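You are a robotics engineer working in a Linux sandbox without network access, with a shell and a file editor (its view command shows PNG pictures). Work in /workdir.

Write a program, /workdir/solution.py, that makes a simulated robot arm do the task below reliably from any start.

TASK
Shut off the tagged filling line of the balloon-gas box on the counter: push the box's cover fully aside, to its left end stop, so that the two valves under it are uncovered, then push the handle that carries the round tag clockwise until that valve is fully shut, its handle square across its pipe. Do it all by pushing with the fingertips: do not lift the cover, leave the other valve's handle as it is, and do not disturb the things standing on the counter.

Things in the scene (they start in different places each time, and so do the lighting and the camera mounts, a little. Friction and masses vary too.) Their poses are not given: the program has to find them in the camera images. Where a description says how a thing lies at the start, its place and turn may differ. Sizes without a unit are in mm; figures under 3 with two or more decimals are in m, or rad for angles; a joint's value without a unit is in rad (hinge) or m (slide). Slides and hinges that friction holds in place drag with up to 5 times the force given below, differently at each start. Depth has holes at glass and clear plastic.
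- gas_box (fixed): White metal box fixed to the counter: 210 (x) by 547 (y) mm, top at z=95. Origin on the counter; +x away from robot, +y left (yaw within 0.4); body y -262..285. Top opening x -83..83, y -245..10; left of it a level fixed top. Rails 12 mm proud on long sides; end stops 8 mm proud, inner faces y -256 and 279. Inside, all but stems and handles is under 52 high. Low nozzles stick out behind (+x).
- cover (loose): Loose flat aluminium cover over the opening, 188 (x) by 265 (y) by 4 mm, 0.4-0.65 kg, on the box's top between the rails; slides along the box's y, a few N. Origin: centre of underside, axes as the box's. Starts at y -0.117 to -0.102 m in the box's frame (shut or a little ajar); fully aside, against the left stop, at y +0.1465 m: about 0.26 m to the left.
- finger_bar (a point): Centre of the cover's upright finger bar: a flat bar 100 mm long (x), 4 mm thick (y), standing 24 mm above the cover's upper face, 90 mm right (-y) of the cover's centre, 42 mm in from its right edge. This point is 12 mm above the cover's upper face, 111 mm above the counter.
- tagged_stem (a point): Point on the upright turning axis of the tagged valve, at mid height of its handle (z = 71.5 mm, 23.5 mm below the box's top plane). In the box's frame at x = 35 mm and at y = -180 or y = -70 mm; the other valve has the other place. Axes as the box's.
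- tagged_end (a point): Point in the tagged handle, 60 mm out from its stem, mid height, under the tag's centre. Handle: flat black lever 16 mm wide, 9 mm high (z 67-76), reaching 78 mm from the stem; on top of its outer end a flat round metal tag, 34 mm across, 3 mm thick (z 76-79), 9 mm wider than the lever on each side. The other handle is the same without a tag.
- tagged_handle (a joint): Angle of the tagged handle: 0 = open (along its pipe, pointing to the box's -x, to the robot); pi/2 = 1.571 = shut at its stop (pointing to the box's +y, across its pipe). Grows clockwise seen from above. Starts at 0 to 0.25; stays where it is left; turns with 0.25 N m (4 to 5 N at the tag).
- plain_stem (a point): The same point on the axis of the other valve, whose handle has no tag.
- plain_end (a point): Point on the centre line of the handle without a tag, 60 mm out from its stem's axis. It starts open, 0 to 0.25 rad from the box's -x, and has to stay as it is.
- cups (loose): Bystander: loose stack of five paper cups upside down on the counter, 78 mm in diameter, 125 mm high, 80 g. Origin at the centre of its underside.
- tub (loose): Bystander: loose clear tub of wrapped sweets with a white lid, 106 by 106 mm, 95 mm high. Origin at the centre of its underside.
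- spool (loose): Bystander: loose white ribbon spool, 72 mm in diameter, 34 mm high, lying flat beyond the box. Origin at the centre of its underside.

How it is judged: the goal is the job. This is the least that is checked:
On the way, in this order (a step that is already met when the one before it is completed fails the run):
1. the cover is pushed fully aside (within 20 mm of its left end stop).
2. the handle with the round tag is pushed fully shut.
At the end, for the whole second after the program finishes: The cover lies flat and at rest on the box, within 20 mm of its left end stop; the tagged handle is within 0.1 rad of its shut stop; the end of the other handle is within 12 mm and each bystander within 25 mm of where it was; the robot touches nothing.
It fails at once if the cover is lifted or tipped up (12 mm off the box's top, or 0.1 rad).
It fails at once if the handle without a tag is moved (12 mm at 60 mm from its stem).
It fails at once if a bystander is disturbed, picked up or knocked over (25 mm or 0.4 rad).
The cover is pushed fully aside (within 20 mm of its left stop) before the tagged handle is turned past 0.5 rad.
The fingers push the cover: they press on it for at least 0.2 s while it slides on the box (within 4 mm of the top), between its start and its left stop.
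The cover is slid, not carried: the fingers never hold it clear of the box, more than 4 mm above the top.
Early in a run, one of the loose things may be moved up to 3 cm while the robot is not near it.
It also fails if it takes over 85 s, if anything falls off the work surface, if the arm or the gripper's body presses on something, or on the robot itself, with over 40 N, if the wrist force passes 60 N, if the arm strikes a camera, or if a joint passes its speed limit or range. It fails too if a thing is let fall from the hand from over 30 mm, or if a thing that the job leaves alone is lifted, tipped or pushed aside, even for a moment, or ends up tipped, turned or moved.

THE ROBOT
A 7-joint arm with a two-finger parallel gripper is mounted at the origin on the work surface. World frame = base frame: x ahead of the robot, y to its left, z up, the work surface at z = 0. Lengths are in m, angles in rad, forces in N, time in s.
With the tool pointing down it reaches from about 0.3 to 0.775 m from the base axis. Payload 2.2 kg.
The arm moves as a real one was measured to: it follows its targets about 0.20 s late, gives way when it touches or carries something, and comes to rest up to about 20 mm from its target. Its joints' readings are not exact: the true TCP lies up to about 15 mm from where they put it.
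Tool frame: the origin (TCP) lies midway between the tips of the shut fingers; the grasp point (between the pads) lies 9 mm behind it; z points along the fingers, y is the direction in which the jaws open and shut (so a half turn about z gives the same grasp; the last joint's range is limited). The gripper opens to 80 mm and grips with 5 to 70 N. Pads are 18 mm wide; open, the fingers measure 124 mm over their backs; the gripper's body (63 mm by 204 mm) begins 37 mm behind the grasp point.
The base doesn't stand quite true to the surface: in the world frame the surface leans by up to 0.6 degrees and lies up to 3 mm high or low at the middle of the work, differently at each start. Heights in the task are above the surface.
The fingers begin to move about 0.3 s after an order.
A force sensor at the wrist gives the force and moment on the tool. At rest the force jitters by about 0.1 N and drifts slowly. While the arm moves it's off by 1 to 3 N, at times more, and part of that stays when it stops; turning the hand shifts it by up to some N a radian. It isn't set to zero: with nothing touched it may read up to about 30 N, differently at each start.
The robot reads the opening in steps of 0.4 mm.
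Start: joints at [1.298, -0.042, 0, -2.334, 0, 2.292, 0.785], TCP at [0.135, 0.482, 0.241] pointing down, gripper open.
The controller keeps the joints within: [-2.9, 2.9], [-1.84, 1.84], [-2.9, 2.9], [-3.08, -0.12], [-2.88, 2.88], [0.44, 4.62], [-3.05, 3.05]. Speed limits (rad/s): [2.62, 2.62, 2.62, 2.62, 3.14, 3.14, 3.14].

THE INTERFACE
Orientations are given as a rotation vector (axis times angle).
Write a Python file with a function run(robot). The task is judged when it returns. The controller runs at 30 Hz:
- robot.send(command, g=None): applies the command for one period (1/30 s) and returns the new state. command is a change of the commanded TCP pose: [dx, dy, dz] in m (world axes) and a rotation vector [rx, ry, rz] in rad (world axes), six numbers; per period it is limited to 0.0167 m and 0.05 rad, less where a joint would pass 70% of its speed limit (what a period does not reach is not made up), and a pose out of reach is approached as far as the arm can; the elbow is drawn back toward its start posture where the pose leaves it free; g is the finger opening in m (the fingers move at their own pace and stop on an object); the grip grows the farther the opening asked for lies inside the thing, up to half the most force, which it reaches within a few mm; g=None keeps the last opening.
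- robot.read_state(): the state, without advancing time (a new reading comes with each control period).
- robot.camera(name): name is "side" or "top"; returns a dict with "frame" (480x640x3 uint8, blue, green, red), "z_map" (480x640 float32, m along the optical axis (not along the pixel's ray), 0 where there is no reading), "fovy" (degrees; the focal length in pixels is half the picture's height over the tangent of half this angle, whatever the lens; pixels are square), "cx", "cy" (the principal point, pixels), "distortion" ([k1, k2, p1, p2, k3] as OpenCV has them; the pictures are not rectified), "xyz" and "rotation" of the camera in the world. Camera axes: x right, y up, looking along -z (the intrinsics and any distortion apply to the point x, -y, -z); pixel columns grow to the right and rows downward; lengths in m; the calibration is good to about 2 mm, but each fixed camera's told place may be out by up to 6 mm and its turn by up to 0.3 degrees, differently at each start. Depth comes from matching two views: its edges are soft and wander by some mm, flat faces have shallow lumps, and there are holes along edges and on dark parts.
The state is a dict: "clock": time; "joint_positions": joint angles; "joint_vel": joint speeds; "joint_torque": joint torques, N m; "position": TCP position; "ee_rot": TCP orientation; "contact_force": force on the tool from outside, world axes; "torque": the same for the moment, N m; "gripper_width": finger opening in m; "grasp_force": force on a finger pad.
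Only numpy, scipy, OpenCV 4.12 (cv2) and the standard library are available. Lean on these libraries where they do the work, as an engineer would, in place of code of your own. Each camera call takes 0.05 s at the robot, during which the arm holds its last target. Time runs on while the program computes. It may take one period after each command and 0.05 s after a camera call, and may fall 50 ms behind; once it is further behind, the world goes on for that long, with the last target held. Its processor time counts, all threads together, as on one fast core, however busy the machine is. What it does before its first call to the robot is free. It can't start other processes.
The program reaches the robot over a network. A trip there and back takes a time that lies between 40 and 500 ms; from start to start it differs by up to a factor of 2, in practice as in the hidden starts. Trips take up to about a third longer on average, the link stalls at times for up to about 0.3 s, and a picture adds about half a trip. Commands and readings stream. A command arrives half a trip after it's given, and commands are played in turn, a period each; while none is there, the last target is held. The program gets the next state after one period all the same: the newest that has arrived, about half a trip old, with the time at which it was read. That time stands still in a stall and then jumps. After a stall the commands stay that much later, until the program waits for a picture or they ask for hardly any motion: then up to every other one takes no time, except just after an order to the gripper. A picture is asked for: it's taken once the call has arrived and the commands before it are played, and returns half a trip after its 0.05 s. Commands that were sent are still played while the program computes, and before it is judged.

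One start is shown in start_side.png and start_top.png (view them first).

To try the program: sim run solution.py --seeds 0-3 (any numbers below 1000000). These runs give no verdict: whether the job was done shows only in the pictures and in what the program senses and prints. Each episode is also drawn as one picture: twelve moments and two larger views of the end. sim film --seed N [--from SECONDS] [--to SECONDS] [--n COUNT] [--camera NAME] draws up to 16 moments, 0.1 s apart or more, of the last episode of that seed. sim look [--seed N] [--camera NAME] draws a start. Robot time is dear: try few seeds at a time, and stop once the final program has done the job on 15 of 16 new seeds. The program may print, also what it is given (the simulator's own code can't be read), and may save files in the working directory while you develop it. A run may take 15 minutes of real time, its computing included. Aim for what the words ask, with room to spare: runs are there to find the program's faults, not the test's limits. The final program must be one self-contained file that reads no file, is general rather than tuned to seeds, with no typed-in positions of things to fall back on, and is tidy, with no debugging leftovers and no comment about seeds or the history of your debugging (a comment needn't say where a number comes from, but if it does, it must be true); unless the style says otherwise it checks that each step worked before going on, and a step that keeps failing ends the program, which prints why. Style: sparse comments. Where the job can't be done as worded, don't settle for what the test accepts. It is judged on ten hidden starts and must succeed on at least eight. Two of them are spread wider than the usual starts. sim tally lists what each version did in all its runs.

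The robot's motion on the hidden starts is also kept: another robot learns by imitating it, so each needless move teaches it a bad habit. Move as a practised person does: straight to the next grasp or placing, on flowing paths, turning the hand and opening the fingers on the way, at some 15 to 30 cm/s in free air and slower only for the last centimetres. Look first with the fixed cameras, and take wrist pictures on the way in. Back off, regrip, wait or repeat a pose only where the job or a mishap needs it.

View /workdir/start_side.png

View /workdir/start_top.png

```bash
cd /workdir; ls -la; sim --help; sim run --help; sim look --help; sim film --help; nproc; python3 -V
```

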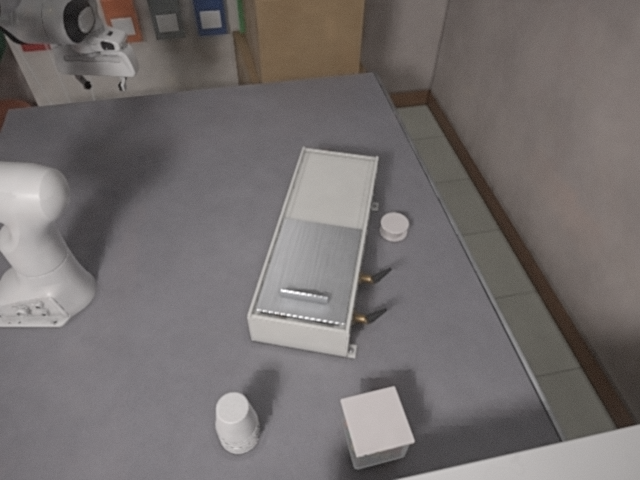

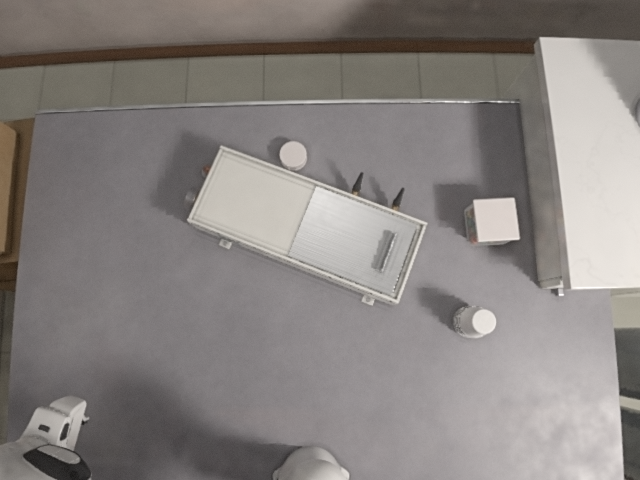

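```text
total 724
drwxr-xr-x  3 agent agent   4096 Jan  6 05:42 .
drwxr-xr-x 23 root  root    4096 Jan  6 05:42 ..
drwxr-xr-x  2 agent agent   4096 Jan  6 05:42 pics
-rw-r--r--  1 agent agent 376436 Jan  1  1970 start_side.png
-rw-r--r--  1 agent agent 349008 Jan  1  1970 start_top.png
usage: sim [-h] {run,look,film,tally} ...

positional arguments:
  {run,look,film,tally}

options:
  -h, --help            show this help message and exit
usage: sim run [-h] [--seeds SEEDS] [--film] program

positional arguments:
  program

options:
  -h, --help     show this help message and exit
  --seeds SEEDS
  --film
usage: sim look [-h] [--seed SEED] [--camera CAMERA]

options:
  -h, --help       show this help message and exit
  --seed SEED
  --camera CAMERA
usage: sim film [-h] [--seed SEED] [--from START] [--to STOP] [--n N]
                [--camera CAMERA]

options:
  -h, --help       show this help message and exit
  --seed SEED
  --from START
  --to STOP
  --n N
  --camera CAMERA
4
Python 3.13.15
```

```bash
cd /workdir; mkdir -p dev data; cat > dev/grab.py <<'E'
import pickle, time, os
import numpy as np
def run(robot):
    s=robot.read_state()
    d={n:robot.camera(n) for n in ("top","side")}
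    d['state']=s
    k=len(os.listdir('/workdir/data'))
    pickle.dump(d,open(f'/workdir/data/start{k}.pkl','wb'))
    print(k,s, robot.read_state()['clock'])
    for n in ("top","side"): print({a:b for a,b in d[n].items() if a not in('frame','z_map')})
E
sim run dev/grab.py --seeds 0-5; ls data pics; sim tally
```

```text
seed 0: ran (2.15 s)
  peaks (forces smoothed over 0.04 s; joint_speed as a share of its limit): {'wrist_N': 0.03, 'joint_speed': 0.0}
  printed:
    2 {'clock': 0.0, 'joint_positions': array([ 1.29789771e+00, -3.96020311e-02,  1.04583194e-04, -2.33988138e+00,
            4.17919055e-08,  2.29199635e+00,  7.85404432e-01]), 'joint_vel': array([-0.00077306, -0.00084851, -0.00080387, -0.0003792 ,  0.00011187,
            0.00108528,  0.0001532 ]), 'joint_torque': array([-8.37994097e-02, -2.77579100e+01, -6.91448925e-02,  2.16114372e+01,
            4.64105569e-01,  2.56308752e+00,  2.57076618e-02]), 'position': array([0.13400343, 0.47897806, 0.23767252]), 'ee_rot': array([ 2.49887142,  1.8957027 , -0.01034519]), 'contact_force': array([  4.77864451,   8.96256339, -14.99813217]), 'torque': array([ 0.24409817, -0.29159221, -0.09921881]), 'grasp_force': 0.0, 'gripper_width': 0.080496} 0.7083
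    {'fovy': 53.7314334926569, 'cx': 315.52920882085664, 'cy': 236.60365435016175, 'distortion': array([-0.09576094,  0.        ,  0.        ,  0.        ,  0.        ]), 'xyz': array([ 0.34954028, -0.03696063,  1.21025266]), 'rotation': array([ 0.17195067, -0.16395823, -1.59021899])}
    {'fovy': 51.33517507144857, 'cx': 319.80130614409813, 'cy': 241.00515512078366, 'distortion': array([-0.01240539,  0.        ,  0.        ,  0.        ,  0.        ]), 'xyz': array([ 0.43478959, -0.77752744,  0.93719777]), 'rotation': array([ 0.73083594, -0.0782261 , -0.19380279])}
seed 1: ran (2.21 s)
  peaks (forces smoothed over 0.04 s; joint_speed as a share of its limit): {'wrist_N': 0.03, 'joint_speed': 0.0}
  printed:
    1 {'clock': 0.0, 'joint_positions': array([ 1.29790051e+00, -3.95751838e-02,  1.00568496e-04, -2.33986526e+00,
            6.80473973e-07,  2.29200744e+00,  7.85398781e-01]), 'joint_vel': array([-0.0006741 ,  0.00027392,  0.0008381 ,  0.00100522,  0.00075858,
           -0.00012579,  0.00019761]), 'joint_torque': array([-2.54110796e-01, -2.75386505e+01, -2.27293666e-01,  2.17490411e+01,
            5.07274342e-01,  2.59355088e+00,  2.48756545e-02]), 'position': array([0.1340057 , 0.47898424, 0.23766702]), 'ee_rot': array([ 2.49886822,  1.89570817, -0.01034536]), 'contact_force': array([ 1.27334344, -8.70255002, -3.87174168]), 'torque': array([-0.09772361,  0.0151136 , -0.09054329]), 'grasp_force': 0.0, 'gripper_width': 0.080496} 0.7583
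    {'fovy': 53.7314334926569, 'cx': 315.52920882085664, 'cy': 236.60365435016175, 'distortion': array([-0.09576094,  0.        ,  0.        ,  0.        ,  0.        ]), 'xyz': array([ 0.34201111, -0.01897766,  1.23057539]), 'rotation': array([ 0.17170219, -0.16459088, -1.60485023])}
    {'fovy': 51.33517507144857, 'cx': 319.80130614409813, 'cy': 241.00515512078366, 'distortion': array([-0.01240539,  0.        ,  0.        ,  0.        ,  0.        ]), 'xyz': array([ 0.44209522, -0.75744766,  0.95458301]), 'rotation': array([ 0.71442504, -0.05666815, -0.2301983 ])}
seed 2: ran (2.18 s)
  peaks (forces smoothed over 0.04 s; joint_speed as a share of its limit): {'wrist_N': 0.04, 'joint_speed': 0.0}
  printed:
    0 {'clock': 0.0, 'joint_positions': array([ 1.29790461e+00, -3.96047670e-02,  1.02328351e-04, -2.33988618e+00,
           -2.62307230e-06,  2.29200568e+00,  7.85400845e-01]), 'joint_vel': array([ 5.53163660e-04,  4.54903072e-04,  6.79014300e-04, -9.97462229e-04,
            2.92850103e-04,  4.13957715e-05,  8.48119375e-05]), 'joint_torque': array([-4.20066376e-02, -2.77944698e+01, -6.90164500e-02,  2.15908342e+01,
            4.74494388e-01,  2.56271882e+00, -2.01934664e-02]), 'position': array([0.13400156, 0.47897892, 0.23767264]), 'ee_rot': array([ 2.49886426,  1.89571695, -0.0103343 ]), 'contact_force': array([ -0.35927158,  -3.18608153, -12.91311336]), 'torque': array([ 0.09440868,  0.18906879, -0.05123494]), 'grasp_force': 0.0, 'gripper_width': 0.080496} 0.7417
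    {'fovy': 53.7314334926569, 'cx': 315.52920882085664, 'cy': 236.60365435016175, 'distortion': array([-0.09576094,  0.        ,  0.        ,  0.        ,  0.        ]), 'xyz': array([ 0.34108475, -0.01125444,  1.23305116]), 'rotation': array([ 0.16922054, -0.17987562, -1.66675288])}
    {'fovy': 51.33517507144857, 'cx': 319.80130614409813, 'cy': 241.00515512078366, 'distortion': array([-0.01240539,  0.        ,  0.        ,  0.        ,  0.        ]), 'xyz': array([ 0.42876095, -0.76078116,  0.9688893 ]), 'rotation': array([ 0.69822269, -0.08906453, -0.21331427])}
seed 3: ran (2.11 s)
  peaks (forces smoothed over 0.04 s; joint_speed as a share of its limit): {'wrist_N': 0.05, 'joint_speed': 0.0}
  printed:
    3 {'clock': 0.0, 'joint_positions': array([ 1.29790083e+00, -3.95985882e-02,  9.96381553e-05, -2.33988202e+00,
            4.72427325e-06,  2.29200399e+00,  7.85401733e-01]), 'joint_vel': array([ 1.86369316e-04,  7.07665499e-04, -1.27475308e-04, -5.87540788e-04,
           -2.95484682e-04, -4.68257346e-04, -5.92436470e-05]), 'joint_torque': array([  0.24083076, -27.73862193,   0.19824512,  21.57083477,
             0.47138689,   2.59057948,   0.03375936]), 'position': array([0.13400409, 0.478979  , 0.23767119]), 'ee_rot': array([ 2.49887761,  1.895703  , -0.01034429]), 'contact_force': array([4.27850047, 0.09589732, 0.6204687 ]), 'torque': array([ 0.0021751 , -0.06268749, -0.03663503]), 'grasp_force': 0.0, 'gripper_width': 0.080496} 0.7
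    {'fovy': 53.7314334926569, 'cx': 315.52920882085664, 'cy': 236.60365435016175, 'distortion': array([-0.09576094,  0.        ,  0.        ,  0.        ,  0.        ]), 'xyz': array([ 0.34405159, -0.02304259,  1.23020456]), 'rotation': array([ 0.16225243, -0.14523129, -1.54311127])}
    {'fovy': 51.33517507144857, 'cx': 319.80130614409813, 'cy': 241.00515512078366, 'distortion': array([-0.01240539,  0.        ,  0.        ,  0.        ,  0.        ]), 'xyz': array([ 0.40487999, -0.75114002,  0.93320275]), 'rotation': array([ 0.71666219, -0.0955045 , -0.20379691])}
seed 4: ran (2.16 s)
  peaks (forces smoothed over 0.04 s; joint_speed as a share of its limit): {'wrist_N': 0.03, 'joint_speed': 0.0}
  printed:
    5 {'clock': 0.0, 'joint_positions': array([ 1.29790145e+00, -3.95731984e-02,  1.01565084e-04, -2.33985930e+00,
            1.60456895e-06,  2.29200629e+00,  7.85395362e-01]), 'joint_vel': array([-2.07760489e-04, -3.59015600e-04, -3.36204963e-04,  4.59519169e-04,
            4.75650015e-04, -1.86481605e-04,  4.18167822e-05]), 'joint_torque': array([ -0.174534  , -27.60113914,  -0.21169555,  21.71201035,
             0.46006911,   2.63705995,  -0.03073908]), 'position': array([0.13400522, 0.47898648, 0.23766848]), 'ee_rot': array([ 2.49886551,  1.89571545, -0.01034246]), 'contact_force': array([-10.77648885,  -1.00420963,  -3.20058658]), 'torque': array([ 0.02064451,  0.32751215, -0.11581701]), 'grasp_force': 0.0, 'gripper_width': 0.080496} 0.7417
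    {'fovy': 53.7314334926569, 'cx': 315.52920882085664, 'cy': 236.60365435016175, 'distortion': array([-0.09576094,  0.        ,  0.        ,  0.        ,  0.        ]), 'xyz': array([ 0.34013669, -0.03057647,  1.23650785]), 'rotation': array([ 0.17130282, -0.16472304, -1.47779148])}
    {'fovy': 51.33517507144857, 'cx': 319.80130614409813, 'cy': 241.00515512078366, 'distortion': array([-0.01240539,  0.        ,  0.        ,  0.        ,  0.        ]), 'xyz': array([ 0.45553471, -0.78340059,  0.9727451 ]), 'rotation': array([ 0.71286021, -0.04912059, -0.14851854])}
seed 5: ran (2.21 s)
  peaks (forces smoothed over 0.04 s; joint_speed as a share of its limit): {'wrist_N': 0.05, 'joint_speed': 0.0}
  printed:
    4 {'clock': 0.0, 'joint_positions': array([ 1.29790196e+00, -3.96116431e-02,  1.00833225e-04, -2.33989359e+00,
            1.92962048e-06,  2.29199687e+00,  7.85394361e-01]), 'joint_vel': array([-3.71056272e-04, -4.05489626e-04,  3.26137242e-04,  9.72650327e-05,
            5.36963928e-05, -8.52368045e-04, -2.31505156e-04]), 'joint_torque': array([ -0.07031315, -27.86208887,  -0.08617306,  21.52035138,
             0.44665186,   2.55016702,   0.04314573]), 'position': array([0.1340019 , 0.47897431, 0.23767213]), 'ee_rot': array([ 2.49886259,  1.89571434, -0.0103493 ]), 'contact_force': array([  1.95858064, -10.50816622,  -2.08805894]), 'torque': array([-0.60755762, -0.19635629,  0.43944302]), 'grasp_force': 0.0, 'gripper_width': 0.080496} 0.8
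    {'fovy': 53.7314334926569, 'cx': 315.52920882085664, 'cy': 236.60365435016175, 'distortion': array([-0.09576094,  0.        ,  0.        ,  0.        ,  0.        ]), 'xyz': array([ 0.342004  , -0.01828605,  1.21897296]), 'rotation': array([ 0.16728645, -0.16680539, -1.67125639])}
    {'fovy': 51.33517507144857, 'cx': 319.80130614409813, 'cy': 241.00515512078366, 'distortion': array([-0.01240539,  0.        ,  0.        ,  0.        ,  0.        ]), 'xyz': array([ 0.41739751, -0.76948581,  0.95132277]), 'rotation': array([ 0.73559427, -0.06982829, -0.23562929])}
6 run
data:
start0.pkl
start1.pkl
start2.pkl
start3.pkl
start4.pkl
start5.pkl

pics:
version 1, dev/grab.py: 6 runs, on seeds 0-5; peak wrist force 0 N, highest fall 0 mm, largest shift of a thing to be left alone 0 mm
The program as it stands hasn't run.
```

```bash
cd /workdir; cat > dev/viz.py <<'E'
import pickle, numpy as np, cv2, sys
from scipy.spatial.transform import Rotation as R
def cloud(c):
    f=240/np.tan(np.radians(c['fovy'])/2)
    K=np.array([[f,0,c['cx']],[0,f,c['cy']],[0,0,1]])
    u,v=np.meshgrid(np.arange(640.),np.arange(480.))
    n=cv2.undistortPoints(np.stack([u,v],-1).reshape(-1,1,2),K,c['distortion']).reshape(480,640,2)
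    z=c['z_map']
    p=np.stack([n[...,0]*z,-n[...,1]*z,-z],-1)
    return p@R.from_rotvec(c['rotation']).as_matrix().T+c['xyz']
def hm(c,lo=-0.01,hi=0.14):
    P=cloud(c); h=np.clip((P[...,2]-lo)/(hi-lo),0,1)
    im=cv2.applyColorMap((h*255).astype(np.uint8),cv2.COLORMAP_TURBO); im[c['z_map']==0]=0
    return im
if __name__=='__main__':
    for name,ks in (('a',(0,1,2)),('b',(3,4,5))):
        rows=[]
        for k in ks:
            d=pickle.load(open(f'data/start{k}.pkl','rb'))
            rows.append(np.hstack([d['top']['frame'],hm(d['top']),hm(d['side'])]))
        cv2.imwrite(f'dev/{name}.png',np.vstack(rows))
E
python3 dev/viz.py
```

View /workdir/dev/a.png

View /workdir/dev/b.png

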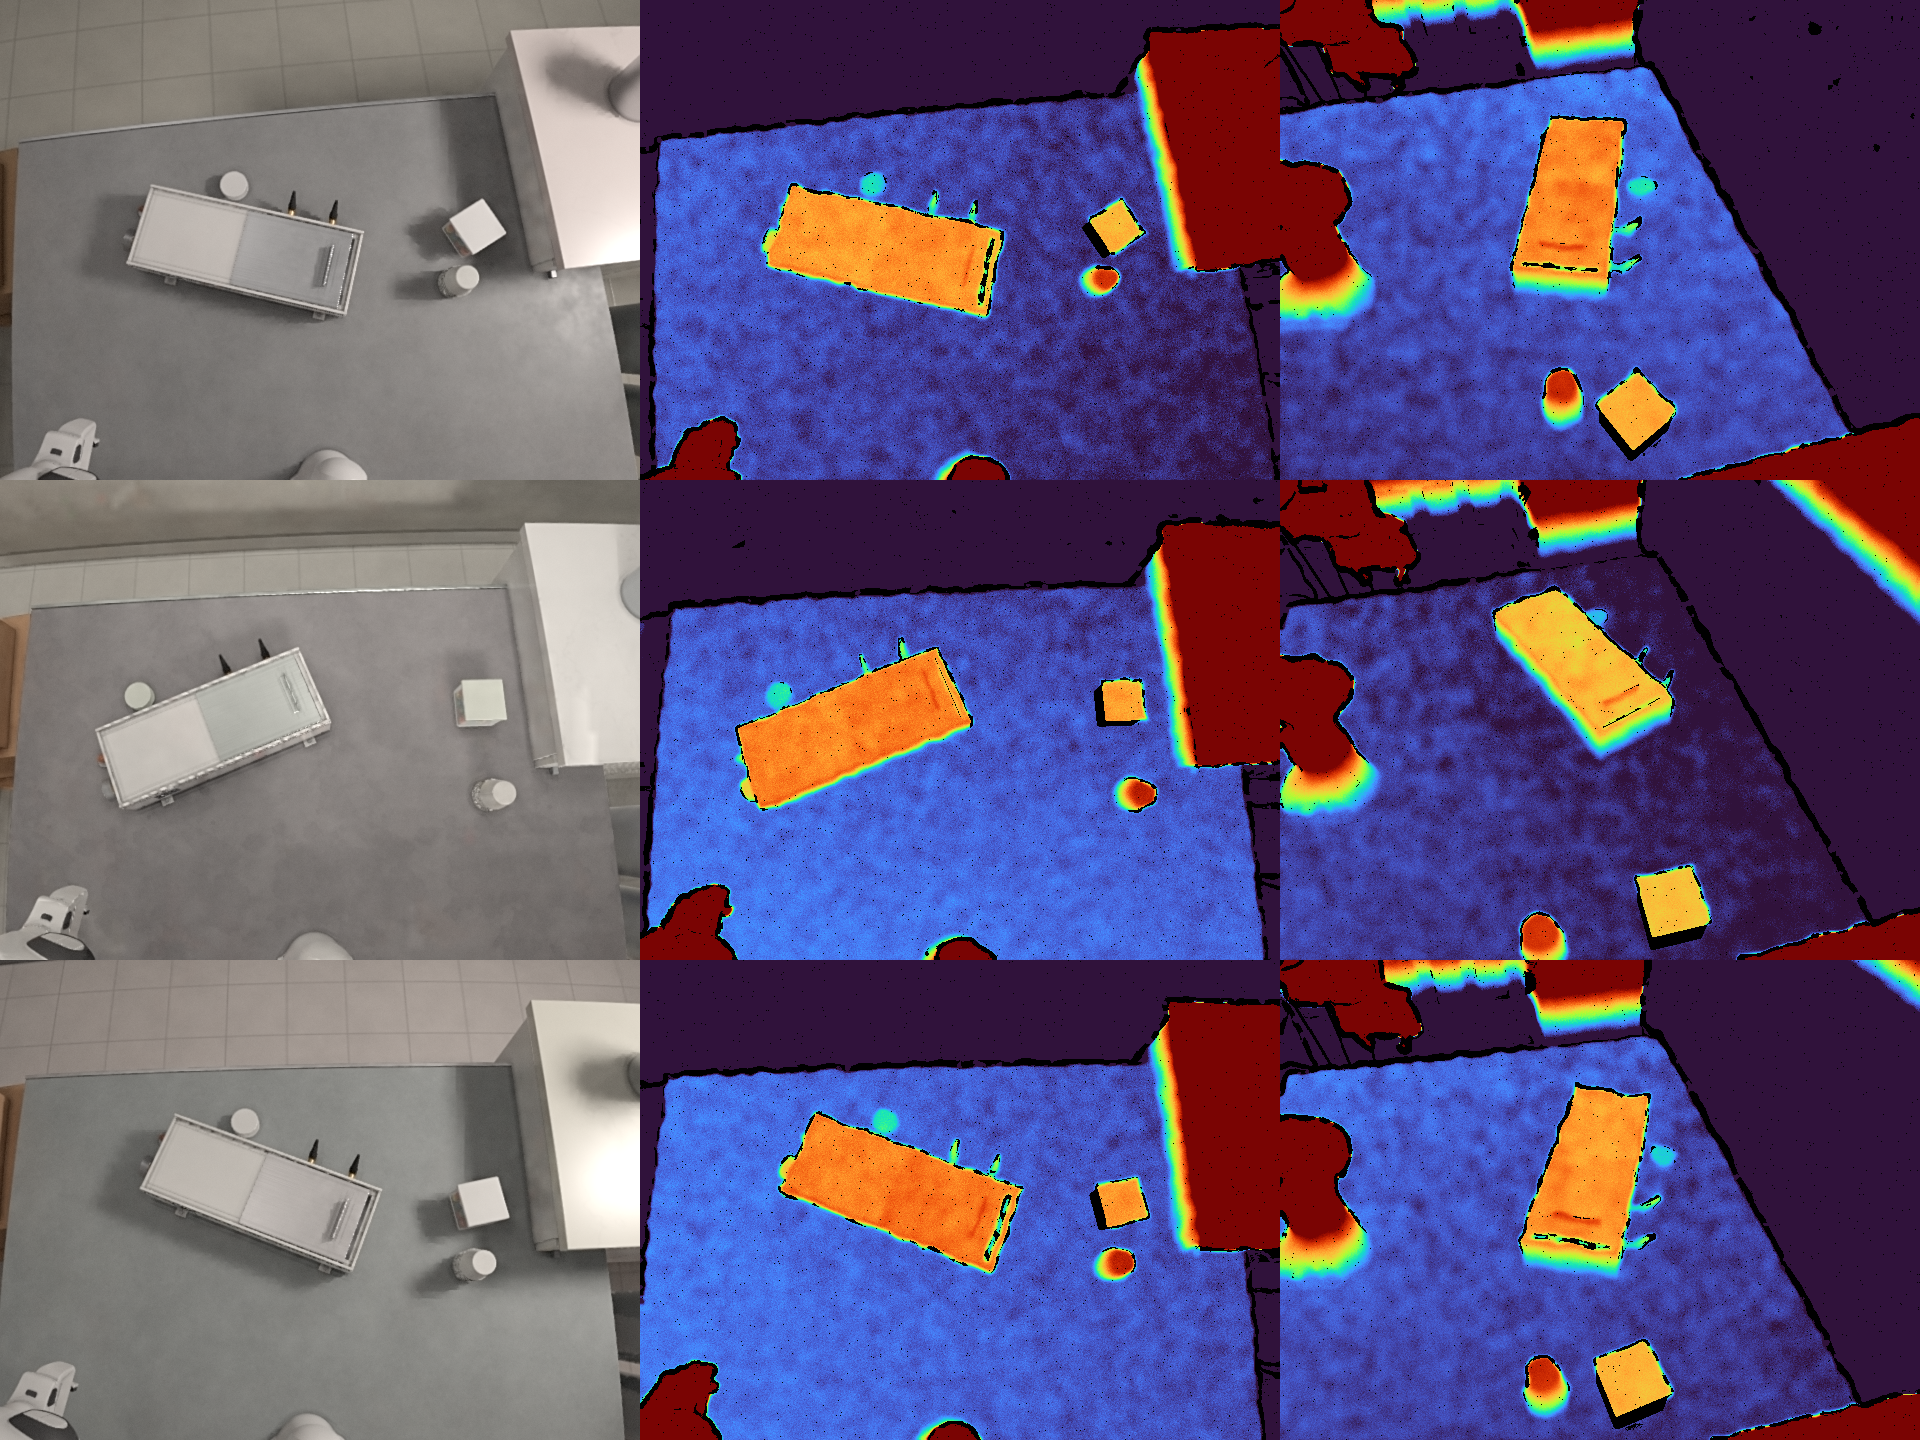

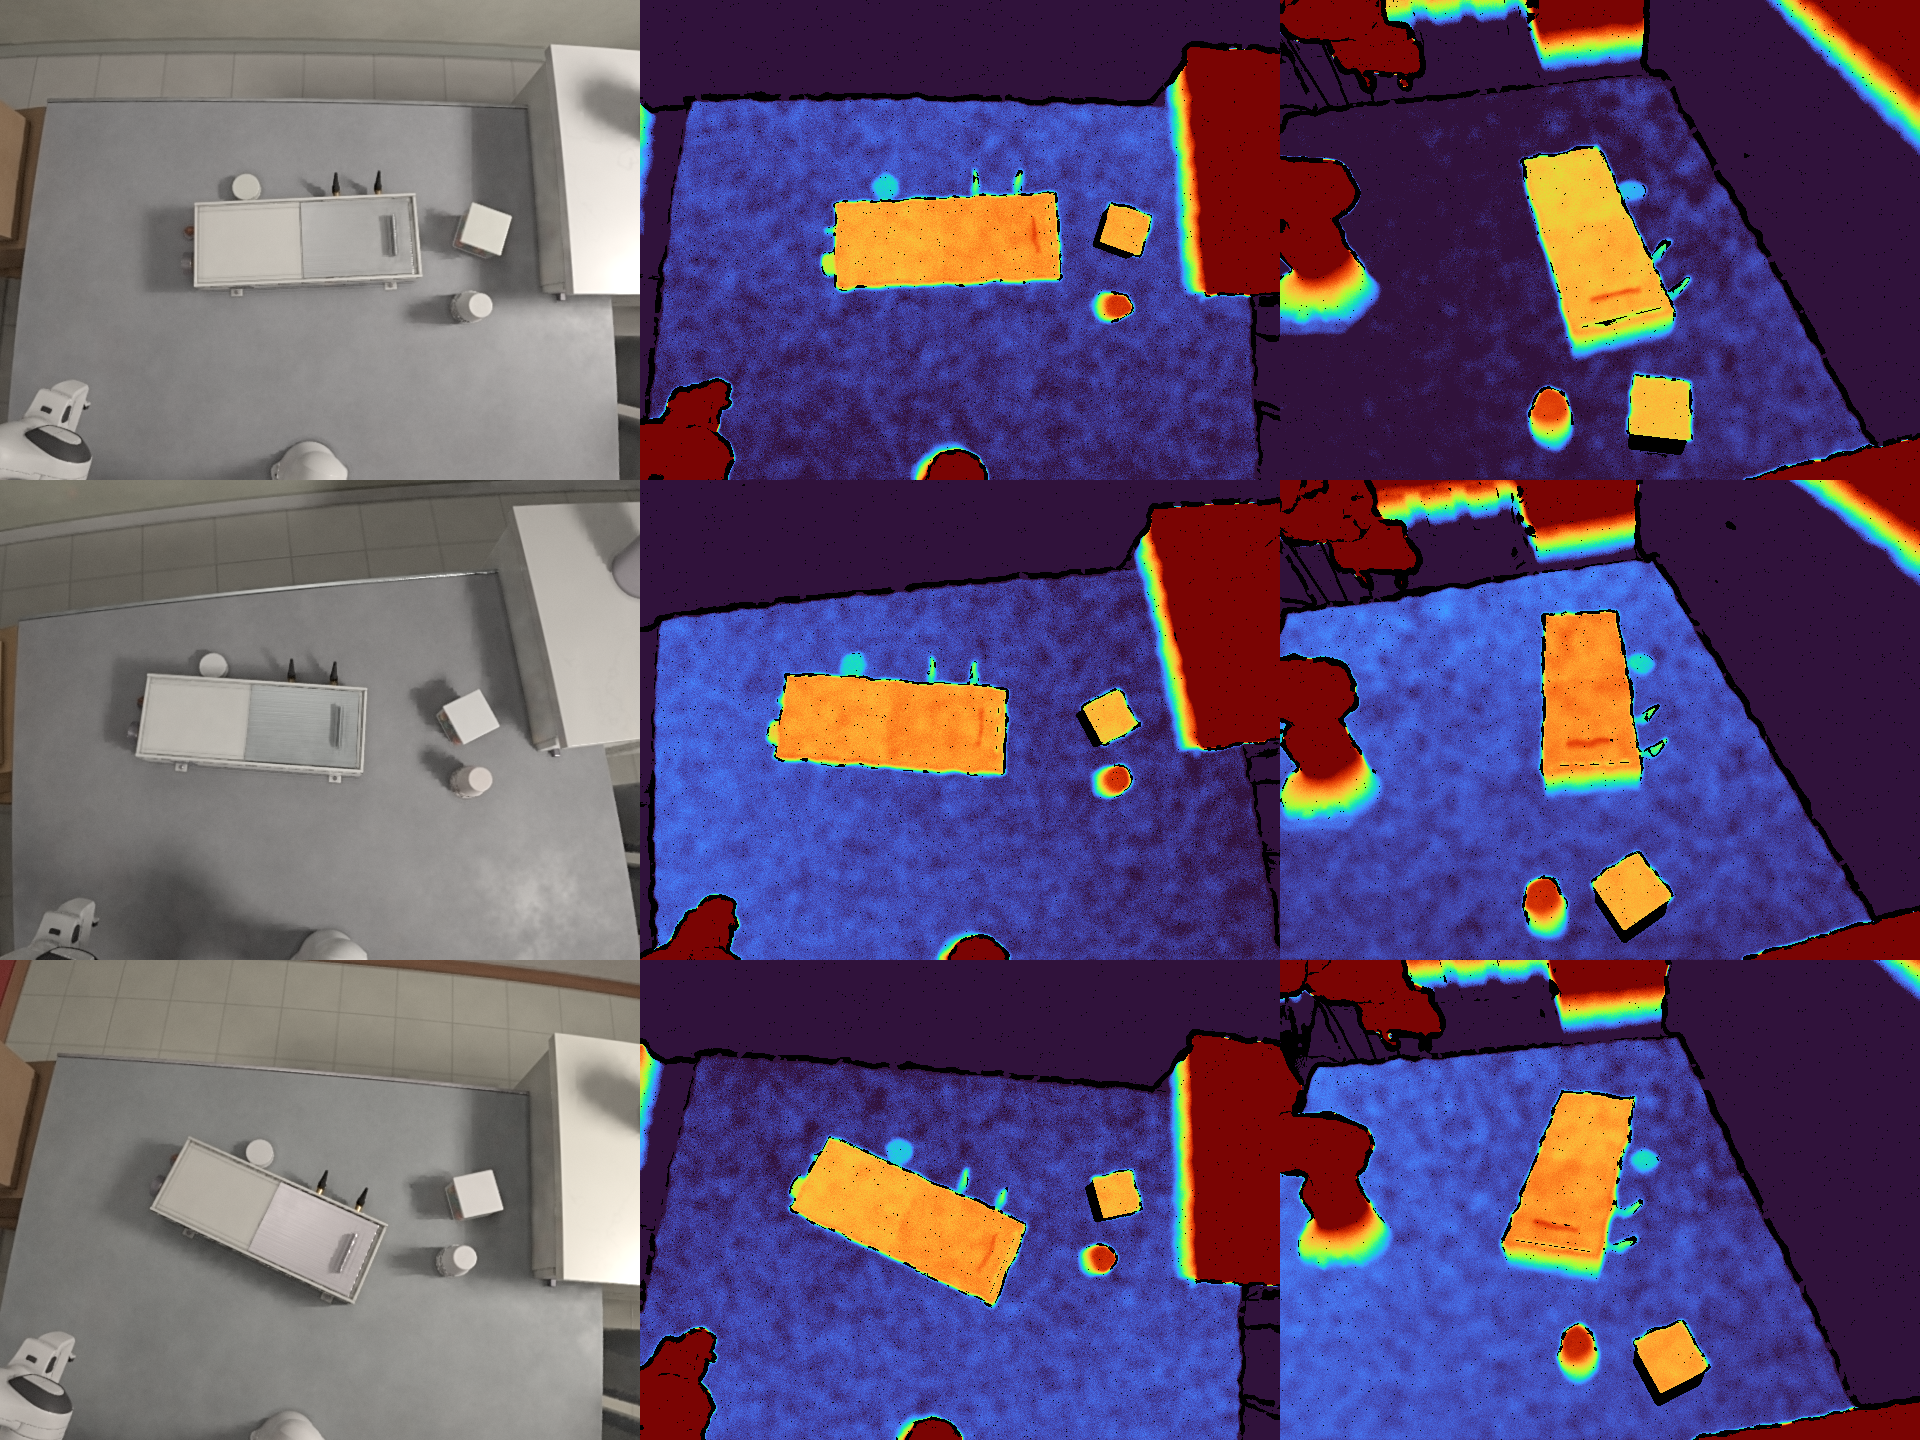

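```bash
cd /workdir; cat > dev/perc.py <<'E'
import numpy as np, cv2
from scipy.spatial.transform import Rotation as R
from scipy.optimize import least_squares
class View:
    def __init__(s,c):
        f=240/np.tan(np.radians(c['fovy'])/2)
        s.K=np.array([[f,0,c['cx']],[0,f,c['cy']],[0,0,1]]); s.D=np.asarray(c['distortion'],float)
        u,v=np.meshgrid(np.arange(640.),np.arange(480.))
        n=cv2.undistortPoints(np.stack([u,v],-1).reshape(-1,1,2),s.K,s.D).reshape(480,640,2)
        s.R=R.from_rotvec(c['rotation']).as_matrix()@np.diag([1,-1,-1]); s.t=np.array(c['xyz'])
        s.rays=np.dstack([n,np.ones((480,640))])@s.R.T
        s.load(c)
    def load(s,c):
        s.im=c['frame']; s.ok=c['z_map']>0
        s.P=s.rays*c['z_map'][...,None]+s.t
    def proj(s,p):
        p=np.asarray(p,float); q=(p.reshape(-1,3)-s.t)@s.R
        x=q[:,:2]/q[:,2:]; r2=(x**2).sum(1,keepdims=True)
        x=x*(1+s.D[0]*r2)
        return (x*s.K[0,0]+s.K[:2,2]).reshape(p.shape[:-1]+(2,))
def table(v):
    P=v.P[::4,::4][v.ok[::4,::4]]
    P=P[(abs(P[:,2])<.035)&(P[:,0]>.2)&(P[:,0]<.85)&(abs(P[:,1])<.5)]
    A=np.c_[P[:,:2],np.ones(len(P))]; k=np.ones(len(P),bool)
    for t in (.012,.007,.006):
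        c=np.linalg.lstsq(A[k],P[k,2],rcond=None)[0]; k=abs(A@c-P[:,2])<t
    return c
def box(v):
    c=table(v); h=v.P[...,2]-v.P[...,:2]@c[:2]-c[2]
    m=(v.ok&(h>.085)&(h<.13)).astype(np.uint8)
    m=cv2.morphologyEx(m,cv2.MORPH_CLOSE,np.ones((5,5),np.uint8))
    m=cv2.morphologyEx(m,cv2.MORPH_OPEN,np.ones((5,5),np.uint8))
    n,l,st,_=cv2.connectedComponentsWithStats(m)
    best=None
    for i in range(1,n):
        if st[i,4]<2000: continue
        k=(l==i)&v.ok&(h>.085)&(h<.13)
        (cx,cy),(a,b),ang=cv2.minAreaRect(v.P[k][:,:2].astype(np.float32))
        if a>b: a,b,ang=b,a,ang+90
        e=abs(a-.21)+abs(b-.547)
        if best is None or e<best[0]: best=(e,cx,cy,(np.radians(ang)+np.pi/2)%np.pi-np.pi/2,a,b,np.median(h[k]))
    _,cx,cy,yaw,a,b,hh=best
    n=np.array([-c[0],-c[1],1]); n/=np.linalg.norm(n)
    x=np.array([np.cos(yaw),np.sin(yaw),0]); x-=n*(n@x); x/=np.linalg.norm(x)
    Rb=np.c_[x,np.cross(n,x),n]
    top=np.array([cx,cy,c@[cx,cy,1]+.1])
    return Rb, top-Rb@[0,.0115,.1], best, c
def ortho(v,Rb,o,z,res=.001,xr=(-.14,.14),yr=(-.30,.32)):
    X,Y=np.meshgrid(np.arange(xr[1],xr[0],-res),np.arange(yr[1],yr[0],-res),indexing='ij')
    uv=v.proj(np.dstack([X,Y,0*X+z])@Rb.T+o).astype(np.float32)
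    return cv2.remap(v.im,uv[...,0],uv[...,1],cv2.INTER_CUBIC)
if __name__=='__main__':
    import pickle
    np.set_printoptions(precision=4,suppress=True)
    rows=[]
    for k in range(6):
        d=pickle.load(open(f'data/start{k}.pkl','rb')); row=[]
        for n in ('top','side'):
            v=View(d[n]); Rb,o,b,c=box(v); print(k,n,o,np.array(b[3:]),c)
            im=ortho(v,Rb,o,.105)
            for x in (-.105,.105):
                for y in (-.262,.285): cv2.drawMarker(im,(round((.32-y)*1000),round((.14-x)*1000)),(0,0,255),0,12)
            row.append(im)
        rows.append(np.hstack(row))
    cv2.imwrite('dev/a.png',np.vstack(rows))
E
python3 dev/perc.py
```

View /workdir/dev/a.png

```text
0 top [0.5828 0.139  0.0007] [-0.3201  0.2167  0.562   0.0976] [ 0.005   0.0068 -0.0031]
0 side [0.5783 0.1397 0.0048] [-0.3249  0.2125  0.5666  0.0967] [ 0.0064  0.0079 -0.    ]
1 top [0.5772 0.2326 0.0061] [0.3593 0.2195 0.5576 0.0966] [-0.01    0.0048  0.0107]
1 side [ 0.5836  0.2274 -0.0074] [0.3538 0.2248 0.5749 0.0969] [-0.0119 -0.0024  0.0001]
2 top [0.6086 0.093  0.0072] [-0.3906  0.2161  0.5567  0.0968] [-0.0008  0.0072  0.0071]
2 side [0.6019 0.0972 0.002 ] [-0.4     0.2169  0.5755  0.0966] [-0.0049  0.0066  0.0043]
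3 top [ 0.5645  0.005  -0.0008] [0.0702 0.2156 0.5536 0.0972] [ 0.0089 -0.0006 -0.0058]
3 side [ 0.5658  0.0137 -0.0079] [0.0677 0.2158 0.5664 0.0975] [ 0.0111 -0.0037 -0.0141]
4 top [0.5837 0.1204 0.0013] [-0.1748  0.2166  0.5596  0.0969] [0.0002 0.0091 0.0001]
4 side [0.5818 0.12   0.0038] [-0.1739  0.2093  0.5668  0.0971] [0.0005 0.0101 0.0022]
5 top [ 0.5274  0.0907 -0.0014] [-0.3386  0.2124  0.5577  0.0969] [-0.0074 -0.0021  0.0027]
5 side [0.5269 0.0955 0.0014] [-0.3381  0.2176  0.5719  0.0963] [-0.0091 -0.0004  0.0062]
```

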